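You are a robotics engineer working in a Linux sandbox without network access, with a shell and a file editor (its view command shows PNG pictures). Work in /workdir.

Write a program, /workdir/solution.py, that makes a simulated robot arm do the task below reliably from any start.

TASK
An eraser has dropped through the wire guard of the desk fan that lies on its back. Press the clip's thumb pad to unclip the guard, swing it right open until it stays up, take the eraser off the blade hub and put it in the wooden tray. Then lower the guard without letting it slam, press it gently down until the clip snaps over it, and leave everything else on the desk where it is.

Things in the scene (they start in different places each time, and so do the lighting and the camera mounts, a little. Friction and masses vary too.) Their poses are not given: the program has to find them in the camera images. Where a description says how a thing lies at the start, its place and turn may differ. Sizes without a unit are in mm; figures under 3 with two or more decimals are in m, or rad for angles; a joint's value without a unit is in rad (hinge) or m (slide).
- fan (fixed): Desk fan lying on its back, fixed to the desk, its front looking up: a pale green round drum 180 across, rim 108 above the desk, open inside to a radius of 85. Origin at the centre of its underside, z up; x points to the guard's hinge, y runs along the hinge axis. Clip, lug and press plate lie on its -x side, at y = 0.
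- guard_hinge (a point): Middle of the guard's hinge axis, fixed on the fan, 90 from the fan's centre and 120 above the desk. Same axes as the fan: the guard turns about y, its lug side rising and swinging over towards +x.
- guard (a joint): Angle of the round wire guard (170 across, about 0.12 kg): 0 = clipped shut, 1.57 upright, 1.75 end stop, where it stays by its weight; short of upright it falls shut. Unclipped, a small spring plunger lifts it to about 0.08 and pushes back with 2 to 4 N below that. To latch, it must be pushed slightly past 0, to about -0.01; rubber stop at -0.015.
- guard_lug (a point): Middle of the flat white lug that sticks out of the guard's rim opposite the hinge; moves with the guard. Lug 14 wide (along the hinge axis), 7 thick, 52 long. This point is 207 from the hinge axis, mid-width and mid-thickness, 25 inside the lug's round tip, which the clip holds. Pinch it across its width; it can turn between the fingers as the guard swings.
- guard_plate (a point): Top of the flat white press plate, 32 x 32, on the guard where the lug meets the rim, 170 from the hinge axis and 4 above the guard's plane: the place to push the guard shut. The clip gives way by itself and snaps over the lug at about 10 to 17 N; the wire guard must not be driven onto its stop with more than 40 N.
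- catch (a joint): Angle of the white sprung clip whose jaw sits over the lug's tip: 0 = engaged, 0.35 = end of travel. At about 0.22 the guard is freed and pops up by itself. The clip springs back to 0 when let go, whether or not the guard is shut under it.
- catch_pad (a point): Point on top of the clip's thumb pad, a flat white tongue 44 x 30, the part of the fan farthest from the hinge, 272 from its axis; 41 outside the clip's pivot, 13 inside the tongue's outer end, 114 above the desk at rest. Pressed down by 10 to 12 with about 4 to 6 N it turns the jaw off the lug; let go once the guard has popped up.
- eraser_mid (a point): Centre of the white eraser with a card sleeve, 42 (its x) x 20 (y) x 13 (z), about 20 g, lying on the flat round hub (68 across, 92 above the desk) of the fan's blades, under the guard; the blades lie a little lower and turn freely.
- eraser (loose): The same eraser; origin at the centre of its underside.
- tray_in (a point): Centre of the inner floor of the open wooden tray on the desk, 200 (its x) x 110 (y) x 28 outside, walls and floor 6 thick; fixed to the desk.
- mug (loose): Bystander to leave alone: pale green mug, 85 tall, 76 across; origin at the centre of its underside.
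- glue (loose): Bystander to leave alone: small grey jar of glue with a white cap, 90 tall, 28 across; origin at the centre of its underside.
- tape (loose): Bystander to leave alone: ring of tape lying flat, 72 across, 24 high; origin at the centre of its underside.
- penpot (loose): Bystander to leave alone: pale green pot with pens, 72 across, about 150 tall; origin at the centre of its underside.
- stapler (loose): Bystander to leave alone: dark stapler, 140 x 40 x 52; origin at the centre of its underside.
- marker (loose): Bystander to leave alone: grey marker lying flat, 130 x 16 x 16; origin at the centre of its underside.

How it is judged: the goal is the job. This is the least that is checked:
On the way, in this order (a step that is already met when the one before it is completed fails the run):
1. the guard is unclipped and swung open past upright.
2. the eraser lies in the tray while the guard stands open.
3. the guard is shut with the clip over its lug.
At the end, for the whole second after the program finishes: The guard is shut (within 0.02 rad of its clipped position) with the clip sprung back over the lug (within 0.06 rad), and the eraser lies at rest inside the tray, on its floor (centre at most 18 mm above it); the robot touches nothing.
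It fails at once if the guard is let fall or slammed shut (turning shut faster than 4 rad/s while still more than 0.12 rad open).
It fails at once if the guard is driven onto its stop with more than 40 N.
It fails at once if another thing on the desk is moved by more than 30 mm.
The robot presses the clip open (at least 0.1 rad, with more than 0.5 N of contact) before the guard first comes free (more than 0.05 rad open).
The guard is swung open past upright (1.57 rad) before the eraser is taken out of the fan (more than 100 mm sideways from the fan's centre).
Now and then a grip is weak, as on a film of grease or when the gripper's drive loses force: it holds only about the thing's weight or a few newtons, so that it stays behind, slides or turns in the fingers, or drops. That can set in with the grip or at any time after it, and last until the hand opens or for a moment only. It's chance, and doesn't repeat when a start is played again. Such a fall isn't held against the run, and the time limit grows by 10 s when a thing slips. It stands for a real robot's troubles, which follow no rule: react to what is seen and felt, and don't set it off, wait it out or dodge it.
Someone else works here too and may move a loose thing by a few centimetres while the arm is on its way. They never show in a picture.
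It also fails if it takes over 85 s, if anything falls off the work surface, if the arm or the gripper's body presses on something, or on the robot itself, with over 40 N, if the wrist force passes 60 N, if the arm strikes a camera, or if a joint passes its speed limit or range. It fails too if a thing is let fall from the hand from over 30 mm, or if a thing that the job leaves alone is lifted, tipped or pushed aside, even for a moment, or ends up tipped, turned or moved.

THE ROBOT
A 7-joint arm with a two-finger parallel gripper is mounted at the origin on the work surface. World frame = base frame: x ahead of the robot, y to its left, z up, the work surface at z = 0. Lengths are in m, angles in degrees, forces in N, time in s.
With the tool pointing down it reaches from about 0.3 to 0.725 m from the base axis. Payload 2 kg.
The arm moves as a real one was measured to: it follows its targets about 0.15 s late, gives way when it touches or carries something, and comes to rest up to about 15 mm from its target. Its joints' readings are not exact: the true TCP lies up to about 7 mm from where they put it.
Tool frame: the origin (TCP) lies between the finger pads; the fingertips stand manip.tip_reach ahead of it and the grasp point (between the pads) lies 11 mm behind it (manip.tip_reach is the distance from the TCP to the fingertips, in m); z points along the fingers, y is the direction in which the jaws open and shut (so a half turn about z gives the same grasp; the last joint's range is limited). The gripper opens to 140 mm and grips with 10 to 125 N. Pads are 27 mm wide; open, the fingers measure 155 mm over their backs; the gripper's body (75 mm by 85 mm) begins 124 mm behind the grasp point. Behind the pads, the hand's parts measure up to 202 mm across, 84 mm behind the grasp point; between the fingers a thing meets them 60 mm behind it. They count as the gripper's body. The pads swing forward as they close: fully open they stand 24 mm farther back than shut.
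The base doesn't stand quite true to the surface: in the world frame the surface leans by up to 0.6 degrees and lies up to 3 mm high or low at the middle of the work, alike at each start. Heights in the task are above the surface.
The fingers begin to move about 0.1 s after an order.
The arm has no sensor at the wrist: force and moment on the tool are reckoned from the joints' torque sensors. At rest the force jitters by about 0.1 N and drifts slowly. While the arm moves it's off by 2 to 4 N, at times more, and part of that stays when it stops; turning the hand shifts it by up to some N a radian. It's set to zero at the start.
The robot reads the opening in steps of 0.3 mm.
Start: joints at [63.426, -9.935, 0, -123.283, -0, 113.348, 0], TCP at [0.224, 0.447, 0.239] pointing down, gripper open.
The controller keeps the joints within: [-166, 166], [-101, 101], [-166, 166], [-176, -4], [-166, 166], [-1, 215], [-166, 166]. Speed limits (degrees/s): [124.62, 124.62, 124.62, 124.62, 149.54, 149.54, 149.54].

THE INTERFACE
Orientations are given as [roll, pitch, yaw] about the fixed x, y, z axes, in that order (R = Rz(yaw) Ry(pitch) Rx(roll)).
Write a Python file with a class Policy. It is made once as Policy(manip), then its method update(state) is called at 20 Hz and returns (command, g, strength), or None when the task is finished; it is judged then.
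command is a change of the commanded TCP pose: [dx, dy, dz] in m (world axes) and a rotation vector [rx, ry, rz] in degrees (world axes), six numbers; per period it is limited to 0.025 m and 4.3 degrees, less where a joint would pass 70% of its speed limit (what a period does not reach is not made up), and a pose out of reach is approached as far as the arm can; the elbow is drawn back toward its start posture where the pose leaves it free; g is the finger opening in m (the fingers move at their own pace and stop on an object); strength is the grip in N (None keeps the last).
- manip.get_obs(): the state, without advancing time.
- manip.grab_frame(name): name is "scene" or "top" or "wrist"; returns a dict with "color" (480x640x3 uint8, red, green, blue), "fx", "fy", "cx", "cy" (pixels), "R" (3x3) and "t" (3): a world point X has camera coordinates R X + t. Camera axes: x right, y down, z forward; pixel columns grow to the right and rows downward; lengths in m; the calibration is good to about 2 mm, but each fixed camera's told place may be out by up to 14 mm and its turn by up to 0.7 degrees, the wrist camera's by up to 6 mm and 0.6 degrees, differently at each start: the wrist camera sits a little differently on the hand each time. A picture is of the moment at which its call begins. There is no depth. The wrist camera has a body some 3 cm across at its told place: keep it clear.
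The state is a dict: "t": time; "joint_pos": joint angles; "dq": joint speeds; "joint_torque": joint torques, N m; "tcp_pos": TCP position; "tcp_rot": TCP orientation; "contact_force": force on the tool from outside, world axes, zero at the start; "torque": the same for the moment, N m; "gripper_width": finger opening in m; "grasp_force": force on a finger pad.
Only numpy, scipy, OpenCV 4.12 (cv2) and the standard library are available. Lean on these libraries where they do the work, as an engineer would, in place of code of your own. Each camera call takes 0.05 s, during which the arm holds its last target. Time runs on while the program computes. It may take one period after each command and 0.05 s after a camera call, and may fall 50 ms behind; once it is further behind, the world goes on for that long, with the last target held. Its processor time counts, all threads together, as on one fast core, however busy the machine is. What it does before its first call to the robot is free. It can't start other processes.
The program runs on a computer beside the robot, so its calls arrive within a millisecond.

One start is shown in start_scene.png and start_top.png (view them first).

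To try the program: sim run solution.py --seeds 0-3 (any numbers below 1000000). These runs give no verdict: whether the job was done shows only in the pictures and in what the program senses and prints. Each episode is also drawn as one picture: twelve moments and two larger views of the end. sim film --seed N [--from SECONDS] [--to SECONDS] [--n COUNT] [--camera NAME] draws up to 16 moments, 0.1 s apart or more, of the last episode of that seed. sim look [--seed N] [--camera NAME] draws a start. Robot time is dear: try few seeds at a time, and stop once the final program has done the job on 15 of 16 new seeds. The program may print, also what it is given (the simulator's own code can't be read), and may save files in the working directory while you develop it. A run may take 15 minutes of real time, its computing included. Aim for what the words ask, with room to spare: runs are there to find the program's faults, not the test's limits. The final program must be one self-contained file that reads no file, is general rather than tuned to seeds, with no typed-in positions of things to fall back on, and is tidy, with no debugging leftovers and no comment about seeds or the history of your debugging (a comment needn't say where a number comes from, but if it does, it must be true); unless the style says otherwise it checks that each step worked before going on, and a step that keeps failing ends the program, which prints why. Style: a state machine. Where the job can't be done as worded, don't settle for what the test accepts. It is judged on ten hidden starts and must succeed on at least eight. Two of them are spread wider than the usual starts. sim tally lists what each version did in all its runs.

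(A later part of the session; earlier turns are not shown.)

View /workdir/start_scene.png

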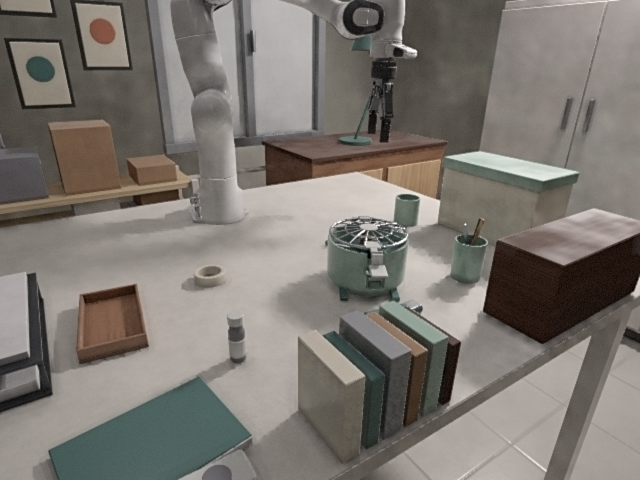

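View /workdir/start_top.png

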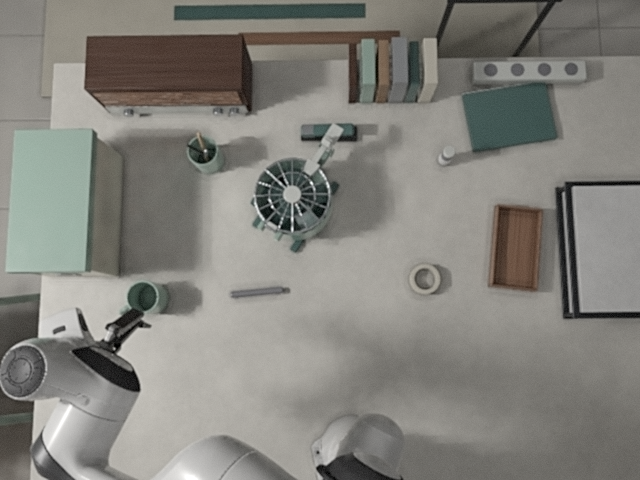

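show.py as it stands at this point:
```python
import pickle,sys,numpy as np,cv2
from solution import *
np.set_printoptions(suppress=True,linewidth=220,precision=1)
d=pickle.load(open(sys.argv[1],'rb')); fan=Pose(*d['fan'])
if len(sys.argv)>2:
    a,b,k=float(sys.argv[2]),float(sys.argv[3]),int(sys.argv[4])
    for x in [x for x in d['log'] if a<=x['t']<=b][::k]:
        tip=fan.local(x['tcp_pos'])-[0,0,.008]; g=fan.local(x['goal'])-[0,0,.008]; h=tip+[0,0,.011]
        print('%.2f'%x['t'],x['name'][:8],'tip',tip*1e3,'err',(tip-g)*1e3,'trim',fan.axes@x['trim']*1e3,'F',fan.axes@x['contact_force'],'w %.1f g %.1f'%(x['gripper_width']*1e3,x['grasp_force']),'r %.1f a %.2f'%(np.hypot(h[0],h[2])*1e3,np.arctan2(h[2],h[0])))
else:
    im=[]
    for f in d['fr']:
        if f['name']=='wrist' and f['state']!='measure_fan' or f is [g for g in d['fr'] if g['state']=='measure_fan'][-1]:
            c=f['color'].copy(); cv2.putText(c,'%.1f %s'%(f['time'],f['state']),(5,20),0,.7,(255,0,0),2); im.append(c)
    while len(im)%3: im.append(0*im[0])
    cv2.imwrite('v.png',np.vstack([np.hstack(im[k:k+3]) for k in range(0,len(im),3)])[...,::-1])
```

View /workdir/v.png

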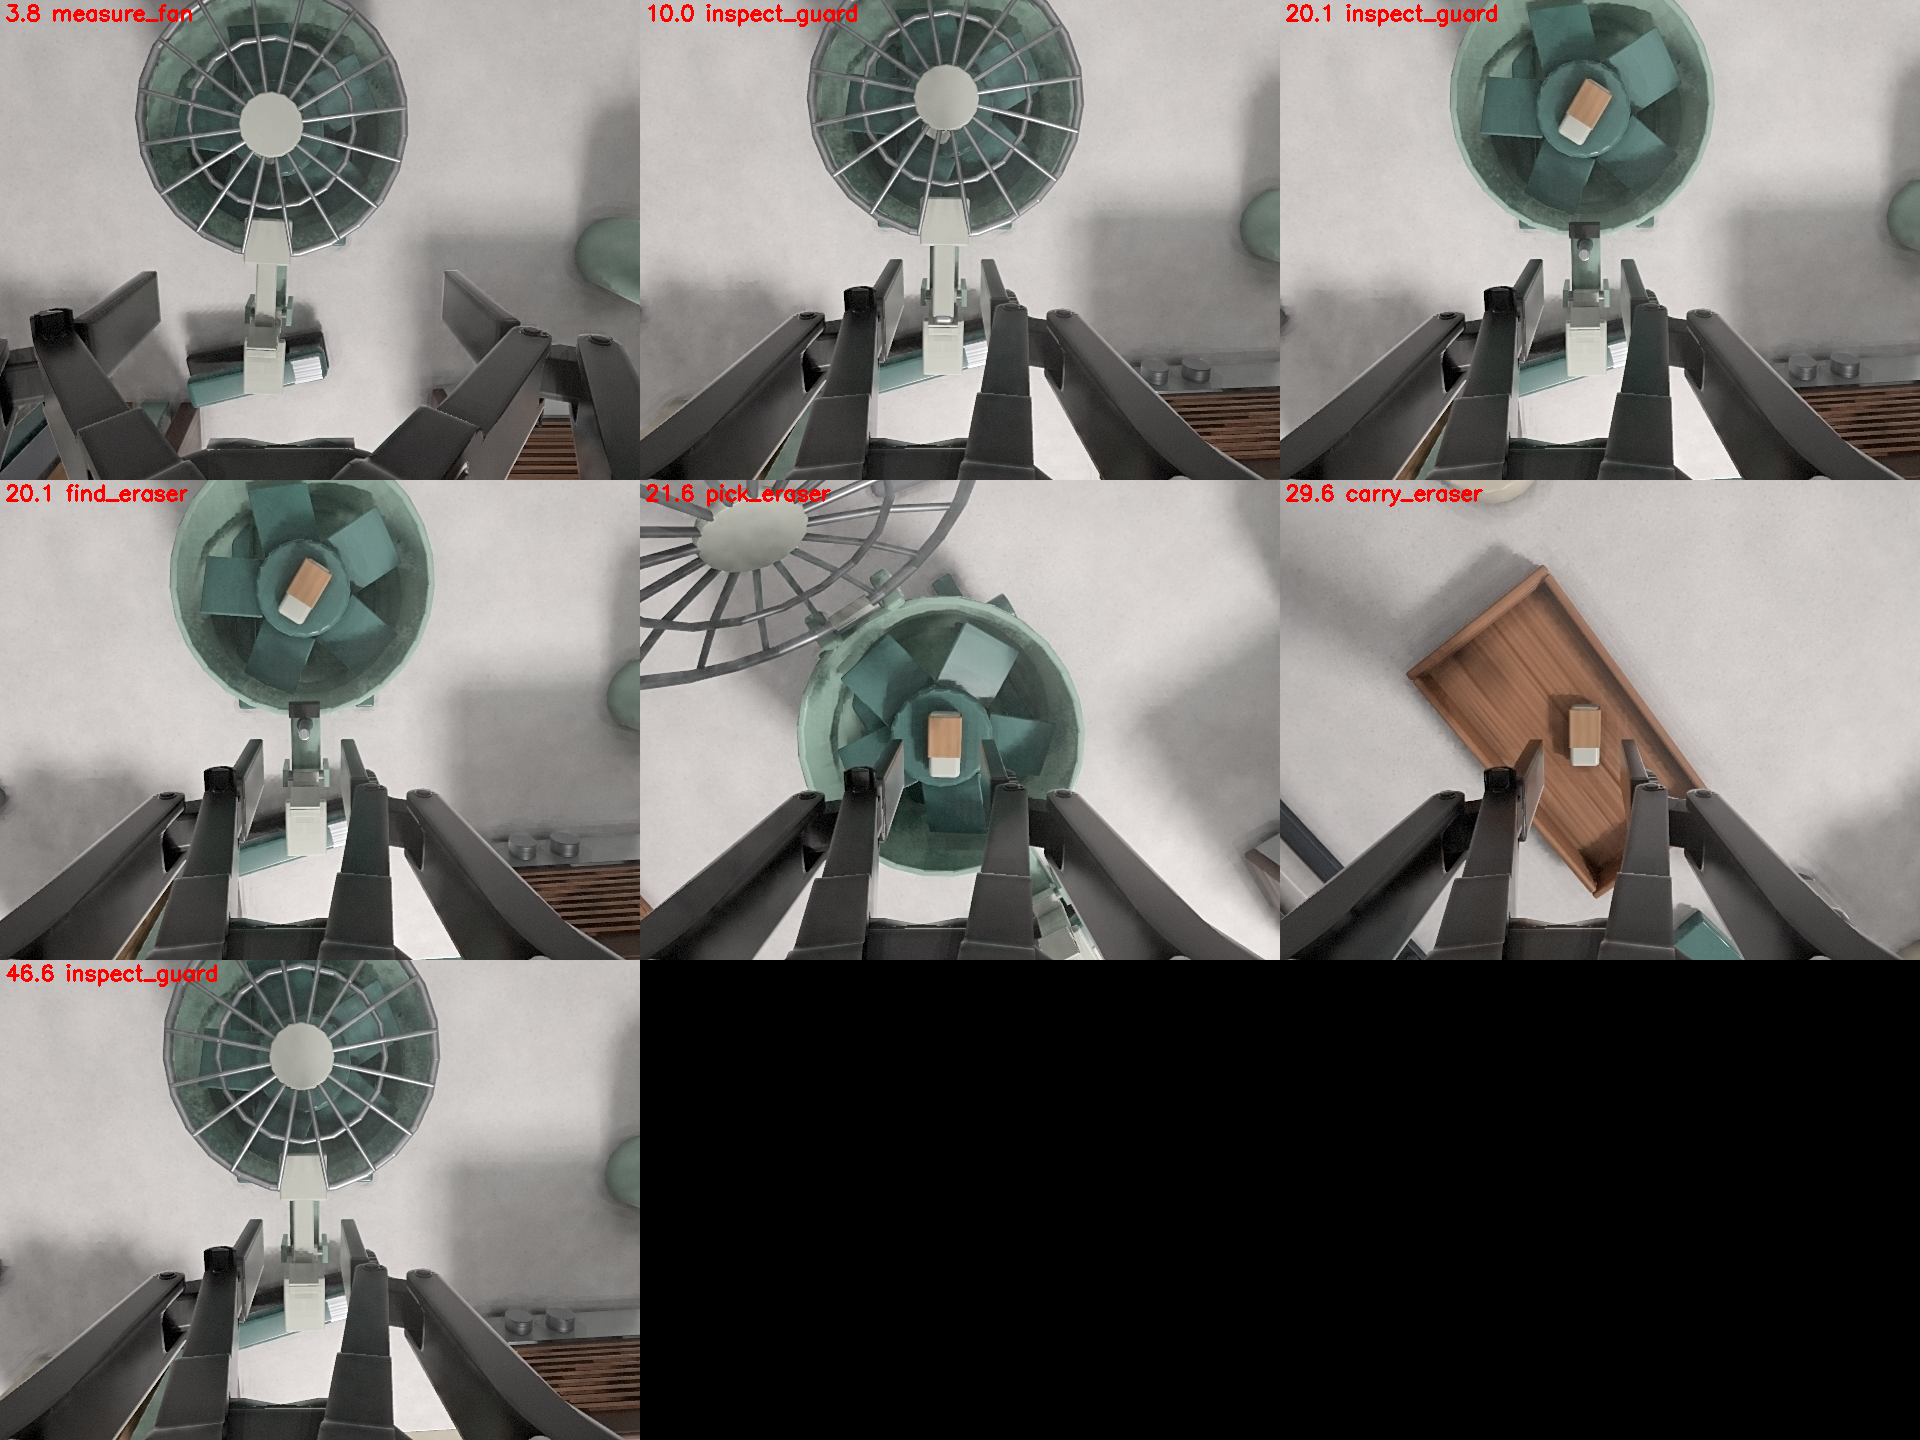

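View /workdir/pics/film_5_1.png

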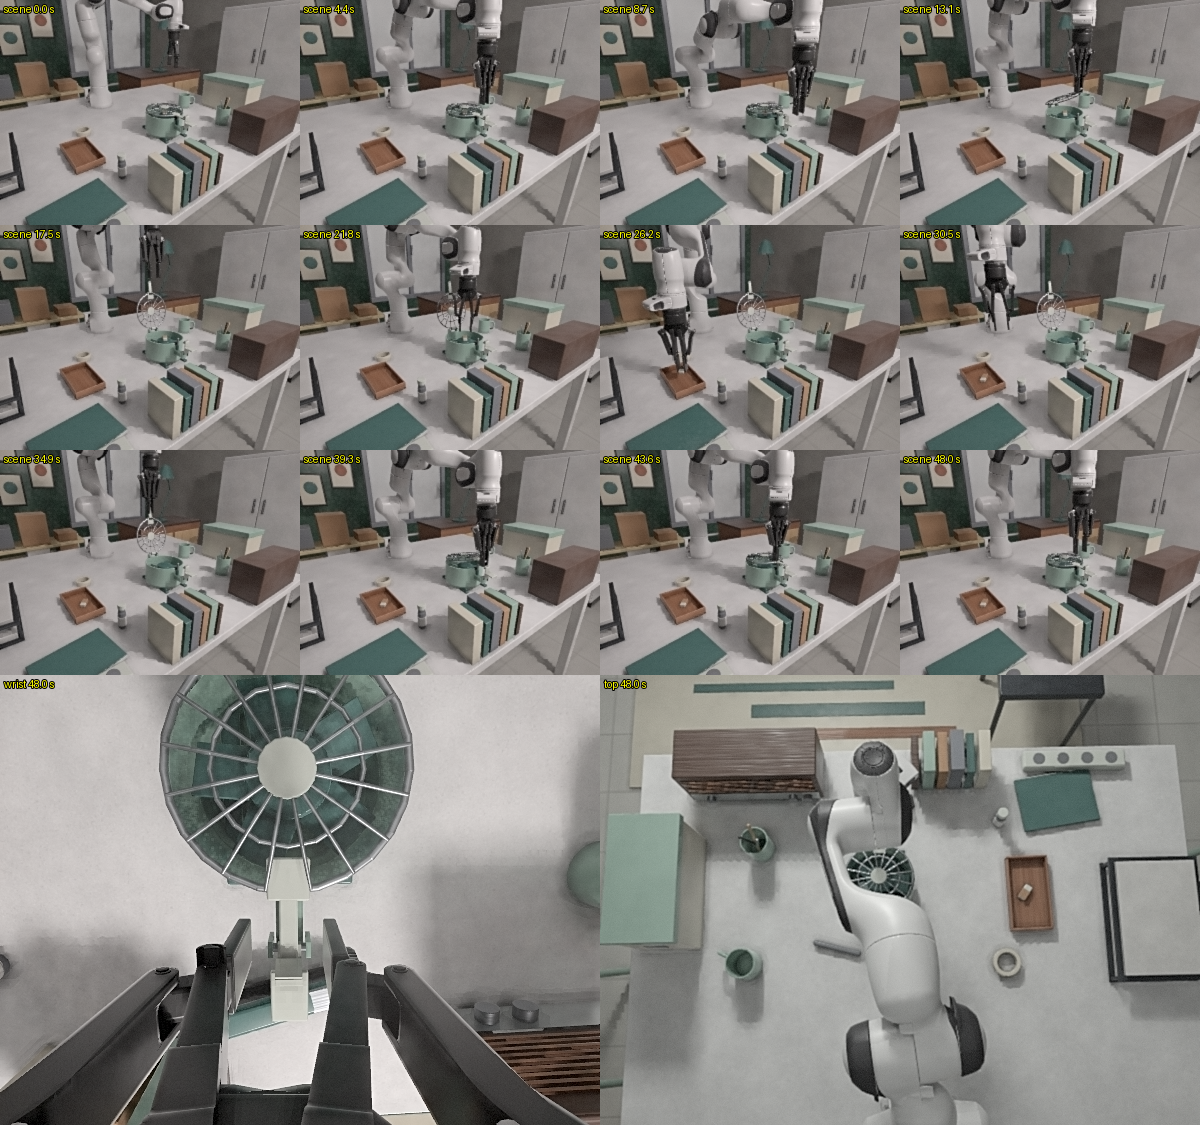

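```bash
cd /workdir; python3 show.py d/run_0686.pkl 44 45.3 1; cat > roll.py <<'E'
import numpy as np
R,H=np.meshgrid(np.arange(181,232,.5),np.arange(-3.25,3.5,.5)); W=1+2.0*(R>226)
def sim(r,h,t0,t1):
    n=100; d=(t1-t0)/n; clear=99
    for i in range(n):
        t=t0+i*d; c,s=np.cos(t),np.sin(t)
        u=(R-r)*c-(H-h)*s; w=(R-r)*s+(H-h)*c
        m=(abs(u)<13.5)&(w>-11); pr,ph=np.average(R[m],weights=W[m]),np.average(H[m],weights=W[m])
        r,h=r+(h-ph)*d,h-(r-pr)*d
        clear=min(clear,r-13.5*abs(c)-11*s-181)
    return round(r,1),round(h,1),round(clear,1)
for r in (202,204,207): 
  for h in (-2,0,2): print('open',r,h,sim(r,h,.08,1.72))
for r in (204,208,212,216):
  print(r,[ (h,sim(r,h,1.75,.1)) for h in (0,3,5,7,9)])
E
python3 roll.py
```

```text
44.00 latch tip [166.3  -0.5  12.4] err [-2.9 -0.5 13.8] trim [0.3 0.4 2.9] F [-7.  -0.9  6.7] w 0.0 g 3.0 r 167.9 a 0.14
44.05 latch tip [166.3  -0.5  11.8] err [-2.9 -0.5 14.2] trim [0.3 0.4 2.9] F [-7.1 -0.8  7.1] w 0.0 g 3.2 r 167.8 a 0.14
44.10 latch tip [166.3  -0.5  11.2] err [-2.8 -0.5 14.7] trim [0.3 0.4 2.9] F [-7.  -1.1  7.5] w 0.0 g 3.3 r 167.8 a 0.13
44.15 latch tip [166.3  -0.5  10.7] err [-2.8 -0.5 15.1] trim [0.3 0.4 2.9] F [-7.  -0.9  7.9] w 0.0 g 3.5 r 167.7 a 0.13
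44.20 latch tip [166.3  -0.4  10.1] err [-2.8 -0.4 15.6] trim [0.3 0.4 2.9] F [-7.  -1.   8.4] w 0.0 g 3.7 r 167.7 a 0.13
44.25 latch tip [166.4  -0.4   9.6] err [-2.8 -0.4 16. ] trim [0.3 0.4 2.9] F [-7.2 -1.   8.2] w 0.0 g 3.8 r 167.6 a 0.12
44.30 latch tip [166.4  -0.4   8.9] err [-2.8 -0.4 16.3] trim [0.3 0.4 2.9] F [-6.8 -1.   7.1] w 0.0 g 3.2 r 167.6 a 0.12
44.35 latch tip [166.4  -0.4   7.7] err [-2.7 -0.4 16.1] trim [0.3 0.4 2.9] F [-6.5 -0.9  5.2] w 0.0 g 2.0 r 167.5 a 0.11
44.40 latch tip [166.5  -0.4   5.5] err [-2.6 -0.4 14.9] trim [0.3 0.4 2.9] F [-6.3 -0.6  3.5] w 0.0 g 1.1 r 167.3 a 0.10
44.45 latch tip [166.6  -0.4   2.5] err [-2.6 -0.4 12.9] trim [0.3 0.4 2.9] F [-6.2 -0.1  3.6] w 0.0 g 1.7 r 167.1 a 0.08
44.50 latch tip [166.7  -0.3  -0.3] err [-2.4 -0.3 10.2] trim [0.3 0.4 2.9] F [-12.2  -1.5  31.3] w 0.0 g 19.3 r 167.1 a 0.06
44.55 latch tip [166.9  -0.3   0.1] err [-2.3 -0.3 10.5] trim [0.3 0.4 2.9] F [-9.1 -1.3  7.7] w 0.0 g 3.8 r 167.2 a 0.07
44.60 latch tip [166.8  -0.3   0. ] err [-2.3 -0.3 10.5] trim [0.3 0.4 2.9] F [-8.8 -1.2  8.2] w 0.0 g 4.0 r 167.2 a 0.07
44.65 latch tip [166.8  -0.3   0. ] err [-2.3 -0.3 10.5] trim [0.3 0.4 2.9] F [-8.7 -1.2  8.2] w 0.0 g 4.0 r 167.2 a 0.07
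44.70 latch tip [166.8  -0.3   0. ] err [-2.3 -0.3 10.5] trim [0.3 0.4 2.9] F [-8.7 -1.2  8.1] w 0.0 g 4.0 r 167.2 a 0.07
44.75 latch tip [166.8  -0.3   0. ] err [-2.3 -0.3 10.5] trim [0.3 0.4 2.9] F [-8.8 -1.2  8.2] w 0.0 g 4.0 r 167.2 a 0.07
44.80 latch tip [166.9  -0.3   0.1] err [-2.3 -0.3 10.3] trim [0.3 0.4 2.9] F [-8.7 -1.2  8.3] w 0.0 g 4.1 r 167.2 a 0.07
44.85 latch tip [166.8  -0.3   0. ] err [-2.3 -0.3  9.7] trim [0.3 0.4 2.9] F [-8.7 -1.3  8.2] w 0.0 g 4.1 r 167.2 a 0.07
44.90 latch tip [166.8  -0.3   0. ] err [-2.3 -0.3  8.2] trim [0.3 0.4 2.9] F [-8.7 -1.2  8.2] w 0.0 g 4.1 r 167.2 a 0.07
44.95 latch tip [166.8  -0.3   0. ] err [-2.3 -0.3  5.4] trim [0.3 0.4 2.9] F [-8.6 -1.2  8.1] w 0.0 g 4.1 r 167.2 a 0.07
45.00 latch tip [166.8  -0.3   0.1] err [-2.3 -0.3  1.2] trim [0.3 0.4 2.9] F [-8.6 -1.2  8.2] w 0.0 g 4.1 r 167.2 a 0.07
45.05 latch tip [166.9  -0.3   0.1] err [-2.3 -0.3 -4.2] trim [0.3 0.4 2.9] F [-8.5 -1.3  7.6] w 0.0 g 3.9 r 167.2 a 0.07
45.10 latch tip [166.9  -0.3   0.2] err [ -2.2  -0.3 -10.5] trim [0.3 0.4 2.9] F [-8.2 -1.1  4.6] w 0.0 g 2.4 r 167.3 a 0.07
45.15 latch tip [167.   -0.3   0.5] err [ -2.2  -0.3 -17.1] trim [0.3 0.4 2.9] F [-8.1 -1.1  2.6] w 0.0 g 1.6 r 167.4 a 0.07
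45.20 latch tip [167.4  -0.2   1.5] err [ -1.8  -0.2 -22.9] trim [0.3 0.4 2.9] F [-8.7 -0.8  1.4] w 0.0 g 1.4 r 167.8 a 0.07
45.25 latch tip [168.7   0.1   4.1] err [ -0.4   0.1 -26.7] trim [0.3 0.4 2.9] F [-5.3 -0.  -1.1] w 0.0 g 0.0 r 169.4 a 0.09
45.30 latch tip [171.6   0.6   8.6] err [  2.4   0.6 -27.7] trim [0.3 0.4 2.9] F [-5.9  0.  -1.1] w 0.0 g 0.0 r 172.7 a 0.11
open 202 -2 (np.float64(203.1), np.float64(8.5), np.float64(2.4))
open 202 0 (np.float64(205.4), np.float64(9.2), np.float64(3.6))
open 202 2 (np.float64(207.8), np.float64(9.8), np.float64(4.6))
open 204 -2 (np.float64(205.0), np.float64(8.1), np.float64(4.4))
open 204 0 (np.float64(207.3), np.float64(8.8), np.float64(5.6))
open 204 2 (np.float64(209.7), np.float64(9.4), np.float64(6.6))
open 207 -2 (np.float64(208.0), np.float64(7.5), np.float64(7.4))
open 207 0 (np.float64(210.3), np.float64(8.1), np.float64(8.6))
open 207 2 (np.float64(212.7), np.float64(8.9), np.float64(9.6))
204 [(0, (np.float64(218.2), np.float64(-15.8), np.float64(9.6))), (3, (np.float64(213.9), np.float64(-13.0), np.float64(7.6))), (5, (np.float64(210.2), np.float64(-9.1), np.float64(6.1))), (7, (np.float64(206.2), np.float64(-5.5), np.float64(4.6))), (9, (np.float64(202.1), np.float64(-1.8), np.float64(2.7)))]
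208 [(0, (np.float64(219.3), np.float64(-12.3), np.float64(13.1))), (3, (np.float64(215.2), np.float64(-10.3), np.float64(11.0))), (5, (np.float64(212.0), np.float64(-7.1), np.float64(9.4))), (7, (np.float64(208.2), np.float64(-3.6), np.float64(7.8))), (9, (np.float64(204.3), np.float64(-0.1), np.float64(5.8)))]
212 [(0, (np.float64(220.4), np.float64(-9.0), np.float64(16.5))), (3, (np.float64(216.6), np.float64(-7.5), np.float64(14.2))), (5, (np.float64(213.7), np.float64(-5.2), np.float64(12.6))), (7, (np.float64(210.3), np.float64(-1.8), np.float64(10.8))), (9, (np.float64(206.5), np.float64(1.4), np.float64(8.8)))]
216 [(0, (np.float64(221.6), np.float64(-5.8), np.float64(19.9))), (3, (np.float64(217.9), np.float64(-4.7), np.float64(17.4))), (5, (np.float64(215.4), np.float64(-3.2), np.float64(15.6))), (7, (np.float64(212.3), np.float64(-0.2), np.float64(13.8))), (9, (np.float64(208.8), np.float64(2.8), np.float64(11.7)))]
```

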